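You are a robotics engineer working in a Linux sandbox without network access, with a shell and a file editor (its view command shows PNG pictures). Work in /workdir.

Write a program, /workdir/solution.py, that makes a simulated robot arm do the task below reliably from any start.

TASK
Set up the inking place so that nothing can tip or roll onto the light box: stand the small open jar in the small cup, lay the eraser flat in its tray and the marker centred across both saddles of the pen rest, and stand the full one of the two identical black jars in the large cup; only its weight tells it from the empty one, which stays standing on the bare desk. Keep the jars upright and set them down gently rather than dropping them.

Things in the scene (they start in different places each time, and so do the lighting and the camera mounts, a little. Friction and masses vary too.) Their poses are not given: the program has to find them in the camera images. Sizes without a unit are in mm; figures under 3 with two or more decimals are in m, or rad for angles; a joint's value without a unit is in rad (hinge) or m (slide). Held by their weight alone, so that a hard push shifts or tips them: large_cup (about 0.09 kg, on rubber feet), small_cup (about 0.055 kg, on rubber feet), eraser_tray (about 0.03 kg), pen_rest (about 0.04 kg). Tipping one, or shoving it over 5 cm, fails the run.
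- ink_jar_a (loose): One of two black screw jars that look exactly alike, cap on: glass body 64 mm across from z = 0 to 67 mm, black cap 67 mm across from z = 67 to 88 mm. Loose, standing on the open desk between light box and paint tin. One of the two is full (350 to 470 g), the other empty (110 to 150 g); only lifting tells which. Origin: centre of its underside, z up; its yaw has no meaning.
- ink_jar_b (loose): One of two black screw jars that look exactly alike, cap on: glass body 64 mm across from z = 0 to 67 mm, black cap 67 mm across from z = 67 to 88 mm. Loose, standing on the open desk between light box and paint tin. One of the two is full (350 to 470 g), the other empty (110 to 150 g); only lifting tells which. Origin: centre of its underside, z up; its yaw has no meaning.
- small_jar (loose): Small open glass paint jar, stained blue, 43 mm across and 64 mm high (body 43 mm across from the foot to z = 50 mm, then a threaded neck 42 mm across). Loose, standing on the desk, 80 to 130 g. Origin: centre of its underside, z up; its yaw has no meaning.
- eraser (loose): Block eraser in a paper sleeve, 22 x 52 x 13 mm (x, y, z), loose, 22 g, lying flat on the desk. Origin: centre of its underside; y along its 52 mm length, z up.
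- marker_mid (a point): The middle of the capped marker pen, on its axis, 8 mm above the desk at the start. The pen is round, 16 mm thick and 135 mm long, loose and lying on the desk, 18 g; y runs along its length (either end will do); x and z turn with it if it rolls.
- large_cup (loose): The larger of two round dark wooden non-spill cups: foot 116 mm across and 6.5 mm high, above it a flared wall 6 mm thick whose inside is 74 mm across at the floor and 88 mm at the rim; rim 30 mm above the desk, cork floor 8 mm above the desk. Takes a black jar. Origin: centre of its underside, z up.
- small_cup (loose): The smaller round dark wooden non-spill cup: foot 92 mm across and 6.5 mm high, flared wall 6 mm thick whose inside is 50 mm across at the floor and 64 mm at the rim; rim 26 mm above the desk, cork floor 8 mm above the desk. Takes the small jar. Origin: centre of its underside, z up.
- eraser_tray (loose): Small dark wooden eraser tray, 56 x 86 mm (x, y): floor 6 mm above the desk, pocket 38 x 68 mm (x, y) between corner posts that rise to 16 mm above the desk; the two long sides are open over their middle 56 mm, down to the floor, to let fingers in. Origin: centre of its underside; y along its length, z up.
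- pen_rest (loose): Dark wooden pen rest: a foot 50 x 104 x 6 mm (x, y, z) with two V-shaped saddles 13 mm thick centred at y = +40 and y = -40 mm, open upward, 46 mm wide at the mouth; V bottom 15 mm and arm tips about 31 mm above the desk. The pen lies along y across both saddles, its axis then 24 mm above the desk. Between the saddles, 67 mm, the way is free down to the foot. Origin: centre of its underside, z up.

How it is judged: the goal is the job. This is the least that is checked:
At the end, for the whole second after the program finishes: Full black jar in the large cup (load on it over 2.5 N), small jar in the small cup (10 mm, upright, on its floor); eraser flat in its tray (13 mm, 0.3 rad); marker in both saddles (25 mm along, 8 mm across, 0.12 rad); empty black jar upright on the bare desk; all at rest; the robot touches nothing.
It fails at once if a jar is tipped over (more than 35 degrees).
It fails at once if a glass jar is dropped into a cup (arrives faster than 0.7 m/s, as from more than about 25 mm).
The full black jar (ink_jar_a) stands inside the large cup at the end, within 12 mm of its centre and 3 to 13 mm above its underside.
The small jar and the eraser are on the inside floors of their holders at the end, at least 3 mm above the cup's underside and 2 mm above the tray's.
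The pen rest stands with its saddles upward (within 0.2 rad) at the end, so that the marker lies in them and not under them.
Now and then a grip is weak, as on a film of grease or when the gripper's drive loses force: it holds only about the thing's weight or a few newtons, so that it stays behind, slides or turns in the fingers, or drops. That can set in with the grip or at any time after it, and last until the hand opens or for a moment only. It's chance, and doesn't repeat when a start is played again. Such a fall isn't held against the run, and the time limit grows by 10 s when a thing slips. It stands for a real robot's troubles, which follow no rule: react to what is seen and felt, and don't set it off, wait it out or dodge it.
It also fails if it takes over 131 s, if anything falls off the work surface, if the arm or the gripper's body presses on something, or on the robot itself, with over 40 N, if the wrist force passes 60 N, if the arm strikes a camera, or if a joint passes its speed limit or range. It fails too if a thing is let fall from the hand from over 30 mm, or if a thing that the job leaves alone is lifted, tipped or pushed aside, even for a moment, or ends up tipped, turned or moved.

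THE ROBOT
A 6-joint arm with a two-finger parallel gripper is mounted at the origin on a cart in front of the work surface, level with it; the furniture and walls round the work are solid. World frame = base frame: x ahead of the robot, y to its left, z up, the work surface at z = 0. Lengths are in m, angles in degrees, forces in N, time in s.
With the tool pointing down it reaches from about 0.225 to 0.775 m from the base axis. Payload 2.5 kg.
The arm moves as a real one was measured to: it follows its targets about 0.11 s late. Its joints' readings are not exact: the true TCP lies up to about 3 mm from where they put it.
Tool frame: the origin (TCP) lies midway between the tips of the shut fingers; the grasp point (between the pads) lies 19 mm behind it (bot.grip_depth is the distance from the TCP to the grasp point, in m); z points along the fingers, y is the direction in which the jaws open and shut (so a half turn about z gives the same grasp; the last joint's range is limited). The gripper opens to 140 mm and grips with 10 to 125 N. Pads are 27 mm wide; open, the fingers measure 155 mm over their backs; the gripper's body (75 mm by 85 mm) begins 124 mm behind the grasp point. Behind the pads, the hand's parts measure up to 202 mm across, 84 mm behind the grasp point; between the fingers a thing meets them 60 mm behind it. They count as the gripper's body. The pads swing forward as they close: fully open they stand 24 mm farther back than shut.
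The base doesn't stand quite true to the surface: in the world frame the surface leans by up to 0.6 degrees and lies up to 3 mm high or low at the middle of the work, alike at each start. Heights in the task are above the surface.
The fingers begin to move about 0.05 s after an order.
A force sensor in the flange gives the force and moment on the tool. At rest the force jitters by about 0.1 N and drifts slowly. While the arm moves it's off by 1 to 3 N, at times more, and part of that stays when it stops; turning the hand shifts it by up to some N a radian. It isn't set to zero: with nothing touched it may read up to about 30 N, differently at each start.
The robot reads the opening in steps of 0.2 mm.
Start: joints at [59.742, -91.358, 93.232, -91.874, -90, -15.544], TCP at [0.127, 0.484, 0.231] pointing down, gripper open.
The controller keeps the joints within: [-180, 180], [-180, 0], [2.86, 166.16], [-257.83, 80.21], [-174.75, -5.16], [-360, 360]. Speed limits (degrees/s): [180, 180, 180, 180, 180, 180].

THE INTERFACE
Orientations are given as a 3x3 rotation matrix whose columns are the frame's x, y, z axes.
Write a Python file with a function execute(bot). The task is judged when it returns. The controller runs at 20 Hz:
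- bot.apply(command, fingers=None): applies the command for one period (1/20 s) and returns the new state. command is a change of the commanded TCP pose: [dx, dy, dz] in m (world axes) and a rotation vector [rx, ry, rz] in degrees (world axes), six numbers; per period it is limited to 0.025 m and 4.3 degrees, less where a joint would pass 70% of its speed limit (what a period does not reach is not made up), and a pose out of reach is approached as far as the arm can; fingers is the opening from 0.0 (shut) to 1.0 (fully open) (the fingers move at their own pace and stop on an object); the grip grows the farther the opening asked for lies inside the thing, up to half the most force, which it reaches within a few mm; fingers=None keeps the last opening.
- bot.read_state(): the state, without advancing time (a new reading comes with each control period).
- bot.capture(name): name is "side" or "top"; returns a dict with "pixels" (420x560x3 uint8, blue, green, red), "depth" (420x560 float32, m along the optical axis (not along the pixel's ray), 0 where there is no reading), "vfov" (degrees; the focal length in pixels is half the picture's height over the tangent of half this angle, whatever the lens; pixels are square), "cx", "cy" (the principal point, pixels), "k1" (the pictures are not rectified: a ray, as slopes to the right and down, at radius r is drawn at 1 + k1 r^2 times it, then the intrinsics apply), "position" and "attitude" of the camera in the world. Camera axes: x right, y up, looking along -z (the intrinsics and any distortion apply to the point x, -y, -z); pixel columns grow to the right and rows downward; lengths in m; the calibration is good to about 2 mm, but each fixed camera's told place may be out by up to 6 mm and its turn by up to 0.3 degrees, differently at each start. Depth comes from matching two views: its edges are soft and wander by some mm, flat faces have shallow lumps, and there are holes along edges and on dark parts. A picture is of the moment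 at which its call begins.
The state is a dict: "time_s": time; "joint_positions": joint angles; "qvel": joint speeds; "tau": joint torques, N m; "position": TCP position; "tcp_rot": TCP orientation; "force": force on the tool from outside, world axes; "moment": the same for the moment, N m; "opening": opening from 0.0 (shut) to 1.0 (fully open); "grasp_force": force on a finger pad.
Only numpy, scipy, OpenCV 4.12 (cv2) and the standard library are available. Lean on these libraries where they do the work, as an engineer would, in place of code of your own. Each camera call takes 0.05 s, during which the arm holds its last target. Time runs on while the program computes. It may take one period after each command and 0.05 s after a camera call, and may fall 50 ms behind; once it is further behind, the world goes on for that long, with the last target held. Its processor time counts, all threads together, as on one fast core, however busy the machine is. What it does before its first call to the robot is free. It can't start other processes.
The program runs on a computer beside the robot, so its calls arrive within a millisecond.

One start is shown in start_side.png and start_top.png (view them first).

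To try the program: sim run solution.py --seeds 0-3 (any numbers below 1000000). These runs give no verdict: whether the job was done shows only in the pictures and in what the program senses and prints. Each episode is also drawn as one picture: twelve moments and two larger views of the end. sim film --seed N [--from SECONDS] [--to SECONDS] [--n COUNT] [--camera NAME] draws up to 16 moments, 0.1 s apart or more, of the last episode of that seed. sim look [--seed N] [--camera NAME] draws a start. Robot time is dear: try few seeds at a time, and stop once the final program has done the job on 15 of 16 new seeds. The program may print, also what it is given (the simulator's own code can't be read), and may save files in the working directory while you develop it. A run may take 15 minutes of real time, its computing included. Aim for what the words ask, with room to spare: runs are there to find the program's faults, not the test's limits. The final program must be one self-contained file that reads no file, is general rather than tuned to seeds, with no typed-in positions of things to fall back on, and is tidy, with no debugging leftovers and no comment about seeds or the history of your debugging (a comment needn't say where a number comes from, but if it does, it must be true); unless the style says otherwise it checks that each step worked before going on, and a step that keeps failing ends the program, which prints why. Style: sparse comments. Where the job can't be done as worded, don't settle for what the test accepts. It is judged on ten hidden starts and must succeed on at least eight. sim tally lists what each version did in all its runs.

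View /workdir/start_side.png

View /workdir/start_top.png

```bash
cd /workdir; ls -la; sim --help; sim run --help; sim look --help; sim film --help; python3 -c "import numpy, scipy, cv2; print(numpy.__version__, scipy.__version__, cv2.__version__)"; nproc
```

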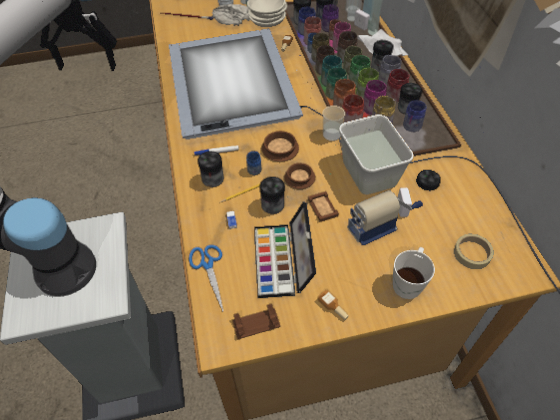

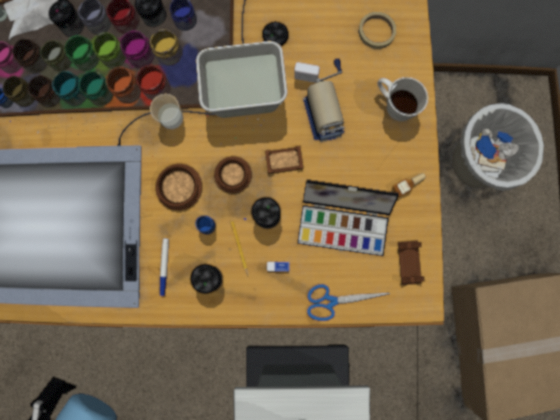

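```text
total 648
drwxr-xr-x  3 agent agent   4096 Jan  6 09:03 .
drwxr-xr-x 23 root  root    4096 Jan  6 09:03 ..
drwxr-xr-x  2 agent agent   4096 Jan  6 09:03 pics
-rw-r--r--  1 agent agent 344929 Jan  1  1970 start_side.png
-rw-r--r--  1 agent agent 301902 Jan  1  1970 start_top.png
usage: sim [-h] {run,look,film,tally} ...

positional arguments:
  {run,look,film,tally}

options:
  -h, --help            show this help message and exit
usage: sim run [-h] [--seeds SEEDS] [--film] program

positional arguments:
  program

options:
  -h, --help     show this help message and exit
  --seeds SEEDS
  --film
usage: sim look [-h] [--seed SEED] [--camera CAMERA]

options:
  -h, --help       show this help message and exit
  --seed SEED
  --camera CAMERA
usage: sim film [-h] [--seed SEED] [--from START] [--to STOP] [--n N]
                [--camera CAMERA]

options:
  -h, --help       show this help message and exit
  --seed SEED
  --from START
  --to STOP
  --n N
  --camera CAMERA
2.3.5 1.16.1 4.12.0
4
```

```bash
cd /workdir; mkdir -p data; cat > cap.py <<'E'
import numpy as np, pickle, os, time
def execute(bot):
    s=bot.read_state()
    d={'state':s,'top':[bot.capture('top') for _ in range(3)],'side':[bot.capture('side') for _ in range(3)]}
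    n=len(os.listdir('data'))
    fn='data/c_%d_%d.pkl'%(time.time()*1000,os.getpid())
    pickle.dump(d,open(fn,'wb'))
    print(fn,s,bot.grip_depth)
    for k in('top','side'):
        print({a:b for a,b in d[k][0].items() if a not in('pixels','depth')})
E
time sim run cap.py --seeds 0-3; ls data pics; sim tally
```

```text
seed 0: ran (1.6 s)
  peaks (forces smoothed over 0.04 s; joint_speed as a share of its limit): {'wrist_N': 0.02, 'joint_speed': 0.0}
  printed:
    data/c_1799226272779_870.pkl {'time_s': 0.0, 'joint_positions': array([ 59.74185093, -91.35812043,  93.23237997, -91.87378245,
           -90.00021046, -15.5454909 ]), 'qvel': array([ 0.0242839 , -0.00712567,  0.00015687, -0.06413226, -0.02773965,
           -0.00606171]), 'tau': array([-1.41176979e-01, -2.25272142e+01, -2.36931255e+01, -2.67581126e+00,
           -1.99198453e-02,  1.58705805e-02]), 'position': array([0.12699105, 0.48360894, 0.23119296]), 'tcp_rot': array([[ 2.53971634e-01,  9.67211667e-01, -1.02306382e-06],
           [ 9.67211667e-01, -2.53971634e-01, -9.04330080e-06],
           [-9.00661524e-06,  1.30722262e-06, -1.00000000e+00]]), 'force': array([  5.10052412,   9.27740401, -15.50610979]), 'moment': array([ 0.23910553, -0.30390337, -0.10252671]), 'grasp_force': 0.0, 'opening': 0.9995571428571428} 0.0188
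    {'vfov': 40.18030711349029, 'cx': 279.8133736425221, 'cy': 212.6103702939878, 'k1': -0.23266479606590035, 'position': array([0.42494747, 0.04247356, 1.34836145]), 'attitude': array([[ 0.00265458,  0.99457115, -0.10402493],
           [-0.99999155,  0.00231368, -0.0033977 ],
           [-0.00313857,  0.10403307,  0.99456889]])}
    {'vfov': 46.05720172230476, 'cx': 278.7663458944659, 'cy': 203.96917134900147, 'k1': -0.029549310278824403, 'position': array([ 0.37869799, -0.78313202,  1.05974744]), 'attitude': array([[ 0.97354595,  0.19165532, -0.12440466],
           [-0.22725122,  0.75551693, -0.61445183],
           [-0.02377314,  0.62646821,  0.77908435]])}
seed 1: ran (1.6 s)
  peaks (forces smoothed over 0.04 s; joint_speed as a share of its limit): {'wrist_N': 0.02, 'joint_speed': 0.0}
  printed:
    data/c_1799226272967_866.pkl {'time_s': 0.0, 'joint_positions': array([ 59.74253848, -91.35812043,  93.23169242, -91.87378245,
           -90.00021046, -15.5441158 ]), 'qvel': array([-0.00922814,  0.01649798,  0.00730441, -0.04598007,  0.0655139 ,
            0.03622279]), 'tau': array([ -0.13257064, -22.5792567 , -23.6734828 ,  -2.66991739,
             0.02393615,   0.03695376]), 'position': array([0.1269874 , 0.48361416, 0.23119886]), 'tcp_rot': array([[ 2.53983240e-01,  9.67208620e-01,  5.02368232e-06],
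           [ 9.67208620e-01, -2.53983240e-01,  1.32192563e-06],
           [ 2.55450898e-06,  4.52320189e-06, -1.00000000e+00]]), 'force': array([ 1.23629277, -9.21931057, -4.00857503]), 'moment': array([-0.09810589,  0.03294318, -0.09618448]), 'grasp_force': 0.0, 'opening': 0.9995571428571428} 0.0188
    {'vfov': 40.18030711349029, 'cx': 279.8133736425221, 'cy': 212.6103702939878, 'k1': -0.23266479606590035, 'position': array([0.42469339, 0.03180535, 1.3438263 ]), 'attitude': array([[-1.92339669e-02,  9.96648707e-01, -7.95072874e-02],
           [-9.99815006e-01, -1.91657968e-02,  1.62050640e-03],
           [ 9.12550913e-05,  7.95237477e-02,  9.96832968e-01]])}
    {'vfov': 46.05720172230476, 'cx': 278.7663458944659, 'cy': 203.96917134900147, 'k1': -0.029549310278824403, 'position': array([ 0.39643594, -0.77825535,  1.0828558 ]), 'attitude': array([[ 0.97929169,  0.16961501, -0.11053752],
           [-0.20192237,  0.77873088, -0.59397438],
           [-0.01466799,  0.60399417,  0.79685375]])}
seed 2: ran (1.6 s)
  peaks (forces smoothed over 0.04 s; joint_speed as a share of its limit): {'wrist_N': 0.02, 'joint_speed': 0.0}
  printed:
    data/c_1799226273010_867.pkl {'time_s': 0.0, 'joint_positions': array([ 59.74322603, -91.35812043,  93.23237997, -91.87378245,
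           -90.00021046, -15.5441158 ]), 'qvel': array([-0.01527142, -0.01375873,  0.07950436, -0.02647826,  0.04203224,
           -0.04169546]), 'tau': array([-1.41034406e-01, -2.26142402e+01, -2.36946764e+01, -2.67660244e+00,
           -1.63186801e-02, -2.85925025e-02]), 'position': array([0.12697944, 0.48361199, 0.23119296]), 'tcp_rot': array([[ 2.53971634e-01,  9.67211667e-01, -1.02284678e-06],
           [ 9.67211667e-01, -2.53971634e-01, -9.04332535e-06],
           [-9.00658386e-06,  1.30743878e-06, -1.00000000e+00]]), 'force': array([ -0.38605387,  -3.20490441, -13.40669277]), 'moment': array([ 0.09893782,  0.18992871, -0.04736831]), 'grasp_force': 0.0, 'opening': 0.9995571428571428} 0.0188
    {'vfov': 40.18030711349029, 'cx': 279.8133736425221, 'cy': 212.6103702939878, 'k1': -0.23266479606590035, 'position': array([0.41115954, 0.02413735, 1.37274918]), 'attitude': array([[-0.029362  ,  0.99448431, -0.10069171],
           [-0.99951075, -0.03029702, -0.00776896],
           [-0.01077677,  0.10041434,  0.99488734]])}
    {'vfov': 46.05720172230476, 'cx': 278.7663458944659, 'cy': 203.96917134900147, 'k1': -0.029549310278824403, 'position': array([ 0.40148179, -0.78328347,  1.07788383]), 'attitude': array([[ 0.97696061,  0.17500279, -0.12215559],
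           [-0.21269117,  0.75111428, -0.62497184],
           [-0.01761901,  0.63655428,  0.77103062]])}
seed 3: ran (1.6 s)
  peaks (forces smoothed over 0.04 s; joint_speed as a share of its limit): {'wrist_N': 0.02, 'joint_speed': 0.0}
  printed:
    data/c_1799226272864_868.pkl {'time_s': 0.0, 'joint_positions': array([ 59.74253848, -91.35812043,  93.23169242, -91.87378245,
           -89.99952291, -15.5441158 ]), 'qvel': array([-0.02325224,  0.03216842,  0.05399061, -0.01683156,  0.00309462,
           -0.03031508]), 'tau': array([-1.74251376e-01, -2.26730161e+01, -2.37036174e+01, -2.63207717e+00,
            2.40934287e-03, -5.69576745e-03]), 'position': array([0.12698384, 0.48361624, 0.23119886]), 'tcp_rot': array([[ 2.53983240e-01,  9.67208620e-01, -5.34155638e-06],
           [ 9.67208620e-01, -2.53983240e-01,  7.36856325e-06],
           [ 5.77027209e-06, -7.03789095e-06, -1.00000000e+00]]), 'force': array([4.49296391, 0.2386376 , 0.92098463]), 'moment': array([ 0.00497293, -0.06018311, -0.02837541]), 'grasp_force': 0.0, 'opening': 0.9995571428571428} 0.0188
    {'vfov': 40.18030711349029, 'cx': 279.8133736425221, 'cy': 212.6103702939878, 'k1': -0.23266479606590035, 'position': array([0.42637533, 0.02373672, 1.36756165]), 'attitude': array([[-0.01251239,  0.99612372, -0.08706884],
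           [-0.99988421, -0.01321863, -0.00753941],
           [-0.00866112,  0.08696442,  0.99617377]])}
    {'vfov': 46.05720172230476, 'cx': 278.7663458944659, 'cy': 203.96917134900147, 'k1': -0.029549310278824403, 'position': array([ 0.37841267, -0.78572416,  1.07472316]), 'attitude': array([[ 0.98000522,  0.14759261, -0.13343984],
           [-0.19863189,  0.76488609, -0.61277617],
           [ 0.01162504,  0.62702925,  0.77890896]])}
4 run
data:
c_1799226272779_870.pkl
c_1799226272864_868.pkl
c_1799226272967_866.pkl
c_1799226273010_867.pkl

pics:
version 1, cap.py: 4 runs, on seeds 0-3; peak wrist force 0 N, highest fall 0 mm, largest shift of a thing to be left alone 0 mm
The program as it stands hasn't run.

real	0m10.141s
user	0m0.026s
sys	0m0.014s
```

```bash
cd /workdir; mv data/c_1799226272779_870.pkl data/s0.pkl; mv data/c_1799226272967_866.pkl data/s1.pkl; mv data/c_1799226273010_867.pkl data/s2.pkl; mv data/c_1799226272864_868.pkl data/s3.pkl
sim run cap.py --seeds 4-15 > log.txt; awk '/^seed/{s=$2; sub(":","",s)} /data\/c_/{print "mv " $1 " data/s" s ".pkl"}' log.txt | sh; ls data
cat > v.py <<'E'
import pickle,numpy as np,cv2
ims=[]
for s in range(16):
    d=pickle.load(open(f'data/s{s}.pkl','rb'))
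    ims.append(d['top'][0]['pixels'][20:350,80:470])
cv2.imwrite('o1.png',np.vstack([np.hstack(ims[i*4:i*4+4]) for i in range(4)]))
d=pickle.load(open(f'data/s0.pkl','rb'))
o=[]
for k in('top','side'):
    z=d[k][0]['depth'];c=cv2.applyColorMap(np.clip((z-(1.15 if k=='top' else .9))/(.25 if k=='top' else .7)*255,0,255).astype('uint8'),cv2.COLORMAP_TURBO);c[z==0]=0
    o.append(np.hstack([d[k][0]['pixels'],c]))
cv2.imwrite('o2.png',cv2.resize(np.vstack(o),None,fx=1.5,fy=1.5))
E
python3 v.py
```

View /workdir/o1.png

View /workdir/o2.png

```text
s0.pkl
s1.pkl
s10.pkl
s11.pkl
s12.pkl
s13.pkl
s14.pkl
s15.pkl
s2.pkl
s3.pkl
s4.pkl
s5.pkl
s6.pkl
s7.pkl
s8.pkl
s9.pkl
```

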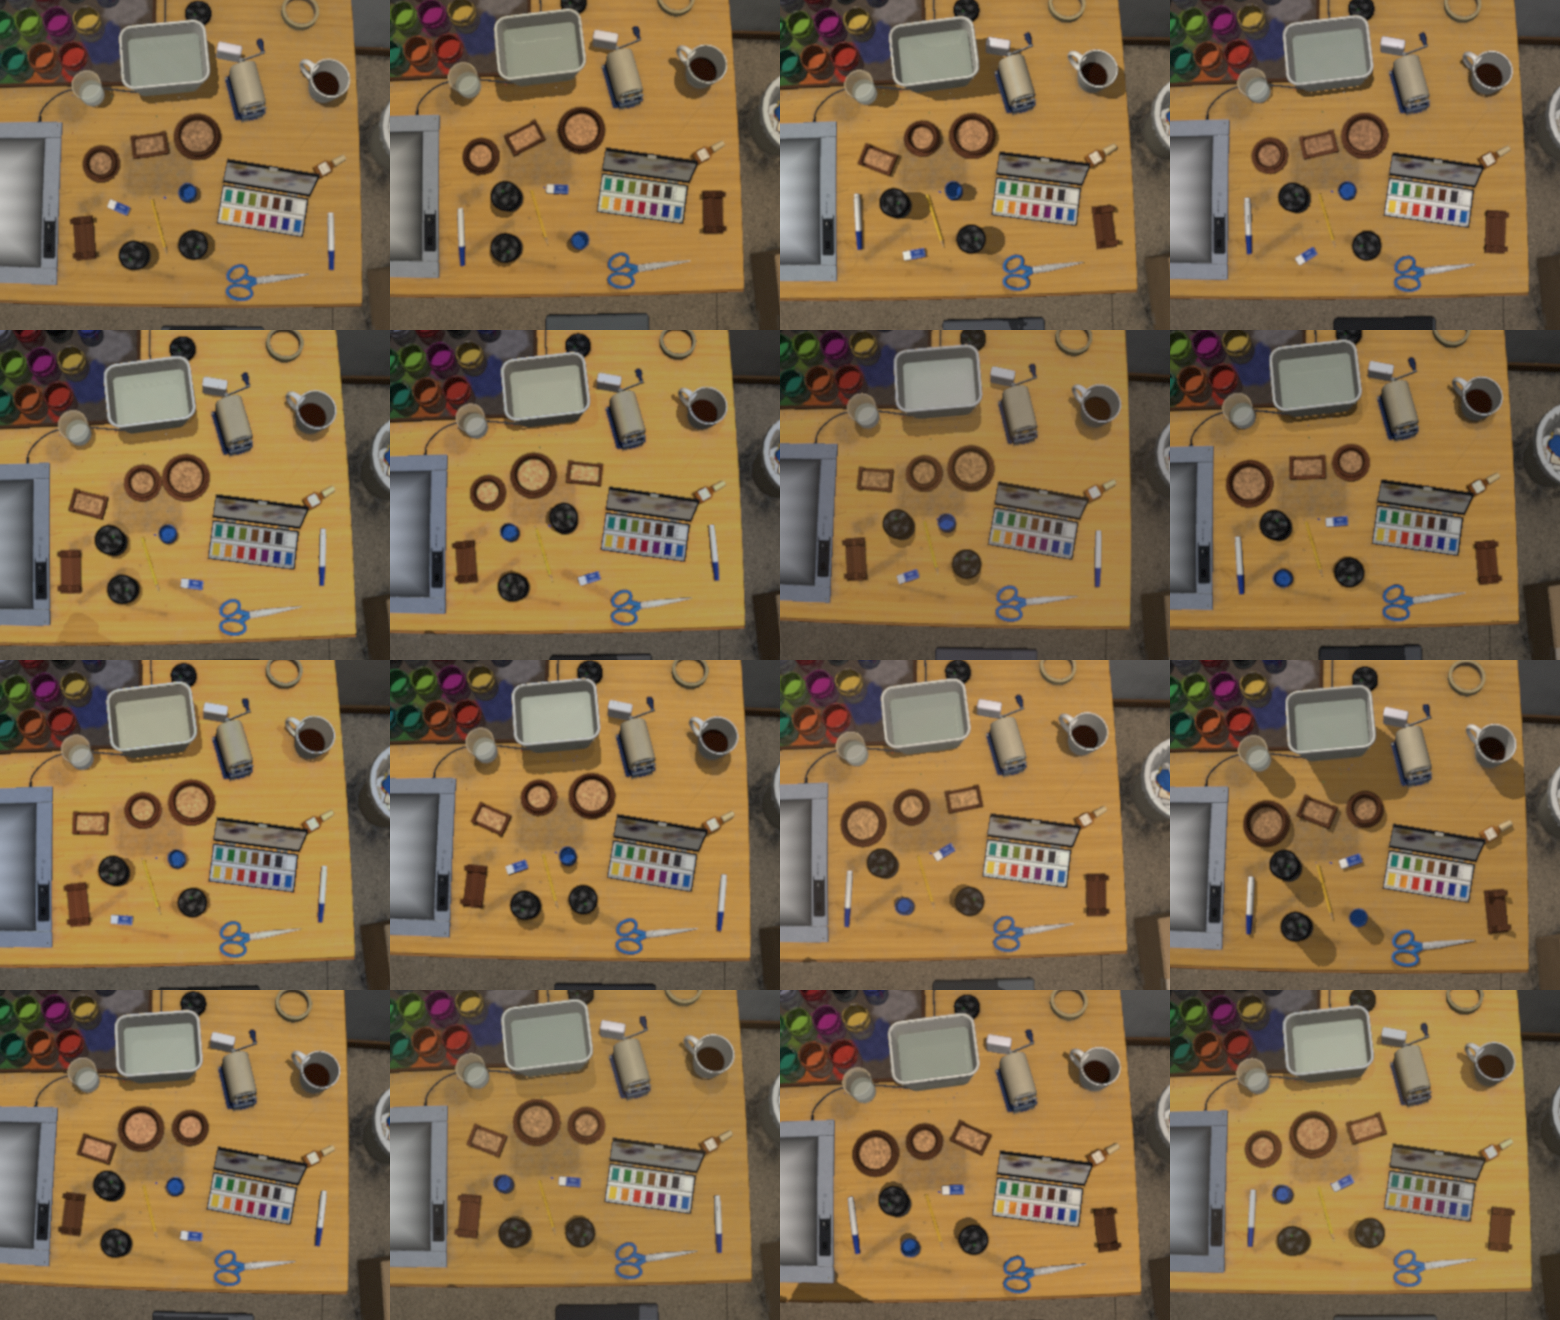

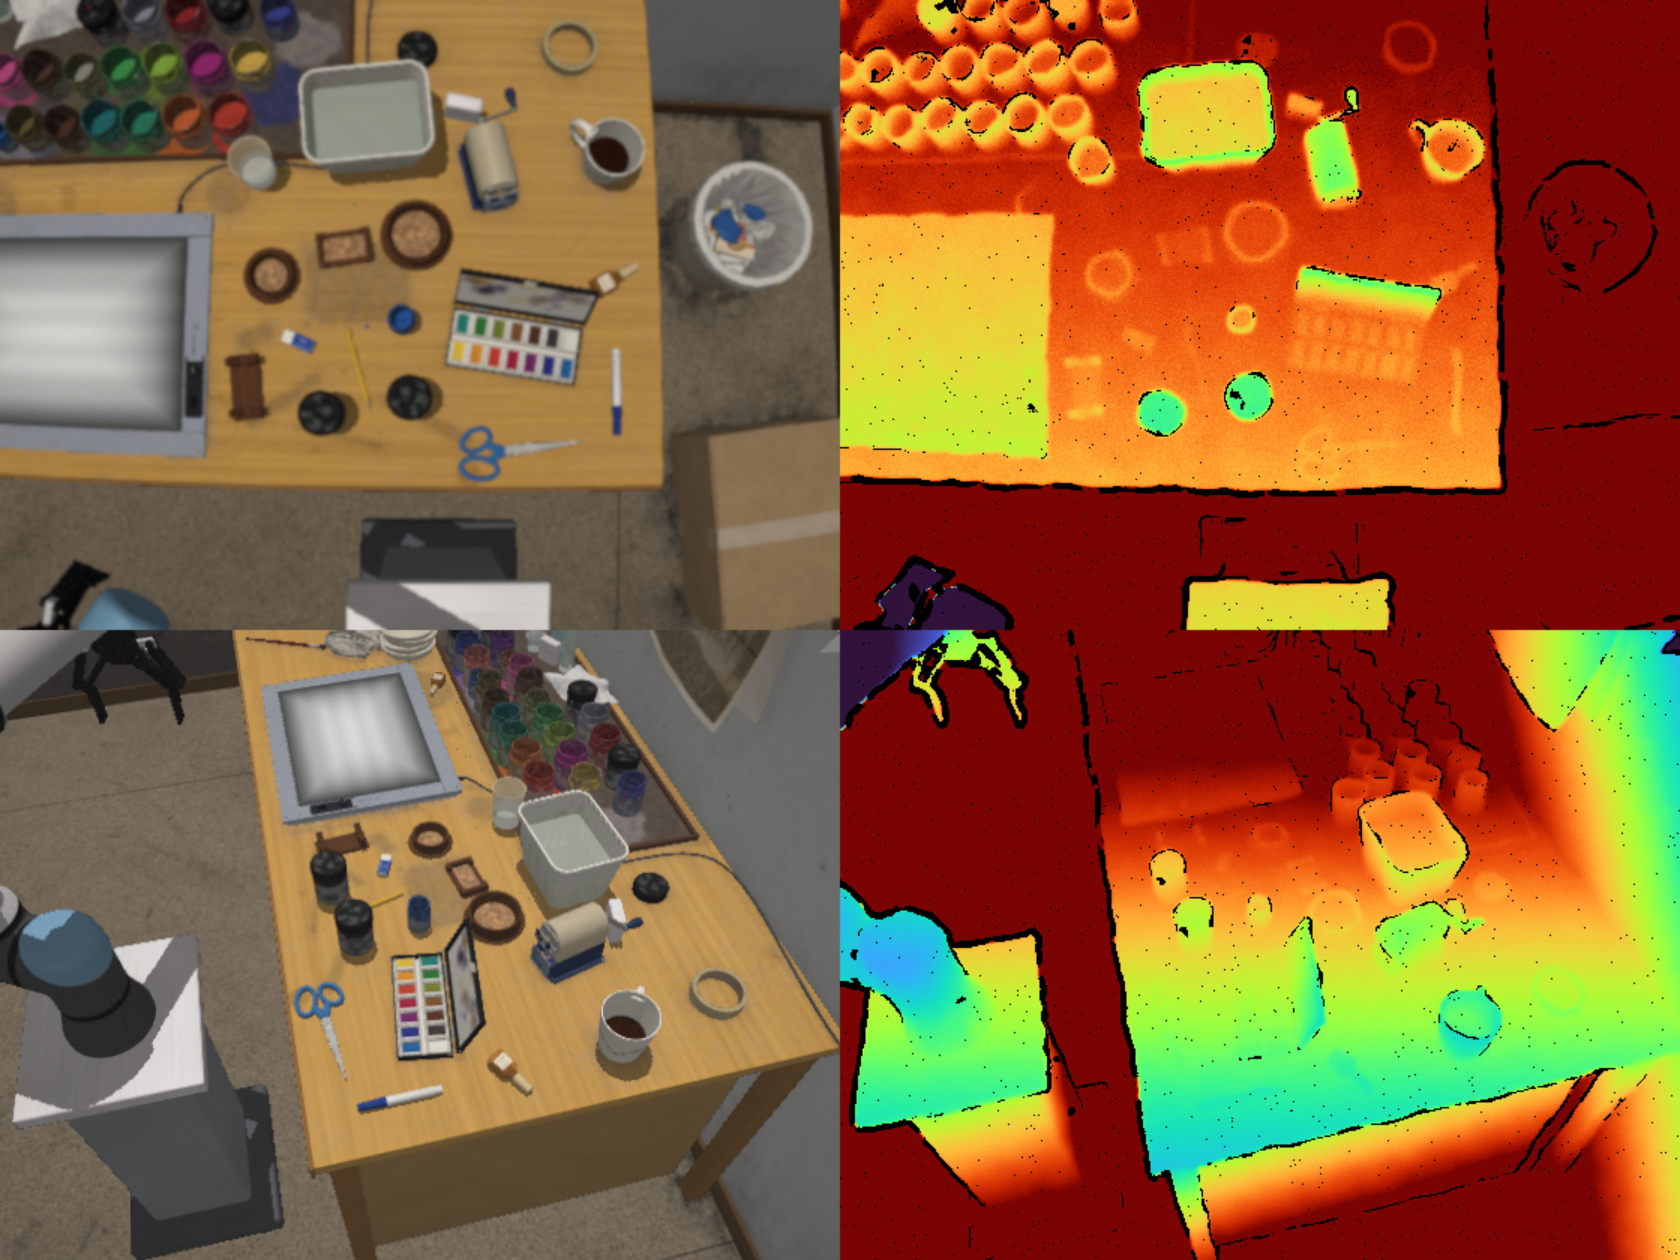

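```bash
cd /workdir; cat > per0.py <<'E'
import pickle,numpy as np,cv2
def rays(c):
    h,w=c['depth'].shape;f=h/2/np.tan(np.radians(c['vfov'])/2)
    u,v=np.meshgrid(np.arange(w),np.arange(h))
    xd=(u-c['cx'])/f;yd=(v-c['cy'])/f;x=xd.copy();y=yd.copy()
    for _ in range(15):
        s=1+c['k1']*(x*x+y*y);x=xd/s;y=yd/s
    return np.stack([x,-y,-np.ones_like(x)],-1)@c['attitude'].T
def proj(c,P):
    h,w=c['depth'].shape;f=h/2/np.tan(np.radians(c['vfov'])/2)
    q=(P-c['position'])@c['attitude'];x=q[...,0]/-q[...,2];y=-q[...,1]/-q[...,2]
    s=1+c['k1']*(x*x+y*y);return np.stack([c['cx']+f*x*s,c['cy']+f*y*s],-1)
def cloud(cs):
    D=np.array([c['depth'] for c in cs]);n=(D>0).sum(0);d=D.sum(0)/np.maximum(n,1)
    P=cs[0]['position']+rays(cs[0])*d[...,None];return P,n>0
def plane(P,ok):
    m=ok&(abs(P[...,2])<.02)&(P[...,0]>.27)&(P[...,0]<.75)&(abs(P[...,1])<.4)
    Q=P[m];A=np.c_[Q[:,:2],np.ones(len(Q))];k=np.array([0,0,np.median(Q[:,2])])
    for t in(.008,.005,.003,.002,.002):
        i=abs(A@k-Q[:,2])<t;k=np.linalg.lstsq(A[i],Q[i,2],rcond=None)[0]
    return k,np.std((A@k-Q[:,2])[i])
if __name__=='__main__':
  out=[]
  for s in range(16):
    d=pickle.load(open(f'data/s{s}.pkl','rb'))
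    r=[]
    for cam in('top','side'):
        P,ok=cloud(d[cam]);k,sd=plane(P,ok);r+=[np.degrees(k[0]),np.degrees(k[1]),(k@[.45,0,1])*1e3,sd*1e3]
        if cam=='top' and s in(0,11):
            X,Y=np.meshgrid(np.arange(.7,.2,-.0008),np.arange(.35,-.42,-.0008),indexing='ij')
            uv=proj(d[cam][0],np.stack([X,Y,k[0]*X+k[1]*Y+k[2]+.01],-1)).astype('f4')
            H=(P[...,2]-P[...,:2]@k[:2]-k[2]).astype('f4');H[~ok]=-1
            im=cv2.remap(np.mean([c['pixels'] for c in d[cam]],0).astype('u1'),uv,None,cv2.INTER_CUBIC)
            hh=cv2.remap(H,uv,None,cv2.INTER_NEAREST)
            out.append(np.hstack([im,cv2.applyColorMap(np.clip((hh+.005)/.045*255,0,255).astype('u1'),cv2.COLORMAP_TURBO)]))
    a,b=d['top'][0]['depth'],d['top'][1]['depth'];m=(a>0)&(b>0)&(a<1.45)
    print(s,np.round(r,2),np.std((a-b)[m]),np.std(d['top'][0]['pixels']*1.-d['top'][1]['pixels']))
  cv2.imwrite('o1.png',np.vstack(out))
E
python3 per0.py
```

View /workdir/o1.png

```text
0 [-0.42  0.3   4.54  1.08 -0.54  0.48  2.85  1.08] 0.0050237235 1.3076849738965006
1 [-0.4   0.5  -2.13  1.08 -0.4   0.2  -3.79  1.07] 0.0054929927 1.3451394672140684
2 [-0.18  0.4   6.51  1.09 -0.07  0.55  1.07  1.07] 0.0051939106 1.3376951300122113
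3 [-0.41  0.1   9.59  1.08 -0.27  0.02 -5.78  1.07] 0.0051239766 1.3329784642058558
4 [-0.47  0.29 -5.67  1.08 -0.47  0.47  0.08  1.06] 0.00525951 1.3678907719060107
5 [-0.43  0.33 -4.73  1.09 -0.28  0.48  3.83  1.06] 0.005740256 1.4097353358638243
6 [-0.23  0.1   3.63  1.09 -0.22  0.3   6.22  1.08] 0.0052757896 1.4187029359284273
7 [-0.11  0.41  1.46  1.09 -0.35  0.22  3.65  1.06] 0.005191761 1.443532030202383
8 [-0.45  0.33  2.87  1.08 -0.51  0.13  1.13  1.08] 0.0050675073 1.363168543070807
9 [-0.3   0.29  6.02  1.09 -0.46  0.51  2.59  1.07] 0.005138897 1.3698898245819784
10 [-0.35  0.59  1.14  1.09 -0.48  0.44  3.57  1.05] 0.005331974 1.2793030985092655
11 [-0.53  0.24 -1.08  1.08 -0.24  0.44  4.1   1.06] 0.0052613523 1.3449656878013125
12 [-0.21  0.48 -3.26  1.08 -0.37  0.27  3.95  1.07] 0.0053037563 1.3610656823773797
13 [-0.18  0.28  1.09  1.08 -0.54  0.33  4.46  1.06] 0.0054565757 1.2854325196776657
14 [-0.46  0.26 -1.5   1.08 -0.27  0.25 -2.4   1.07] 0.005303419 1.3131075125788498
15 [-0.52  0.41  0.03  1.08 -0.45  0.29 -0.44  1.07] 0.005438347 1.3187526026560668
```

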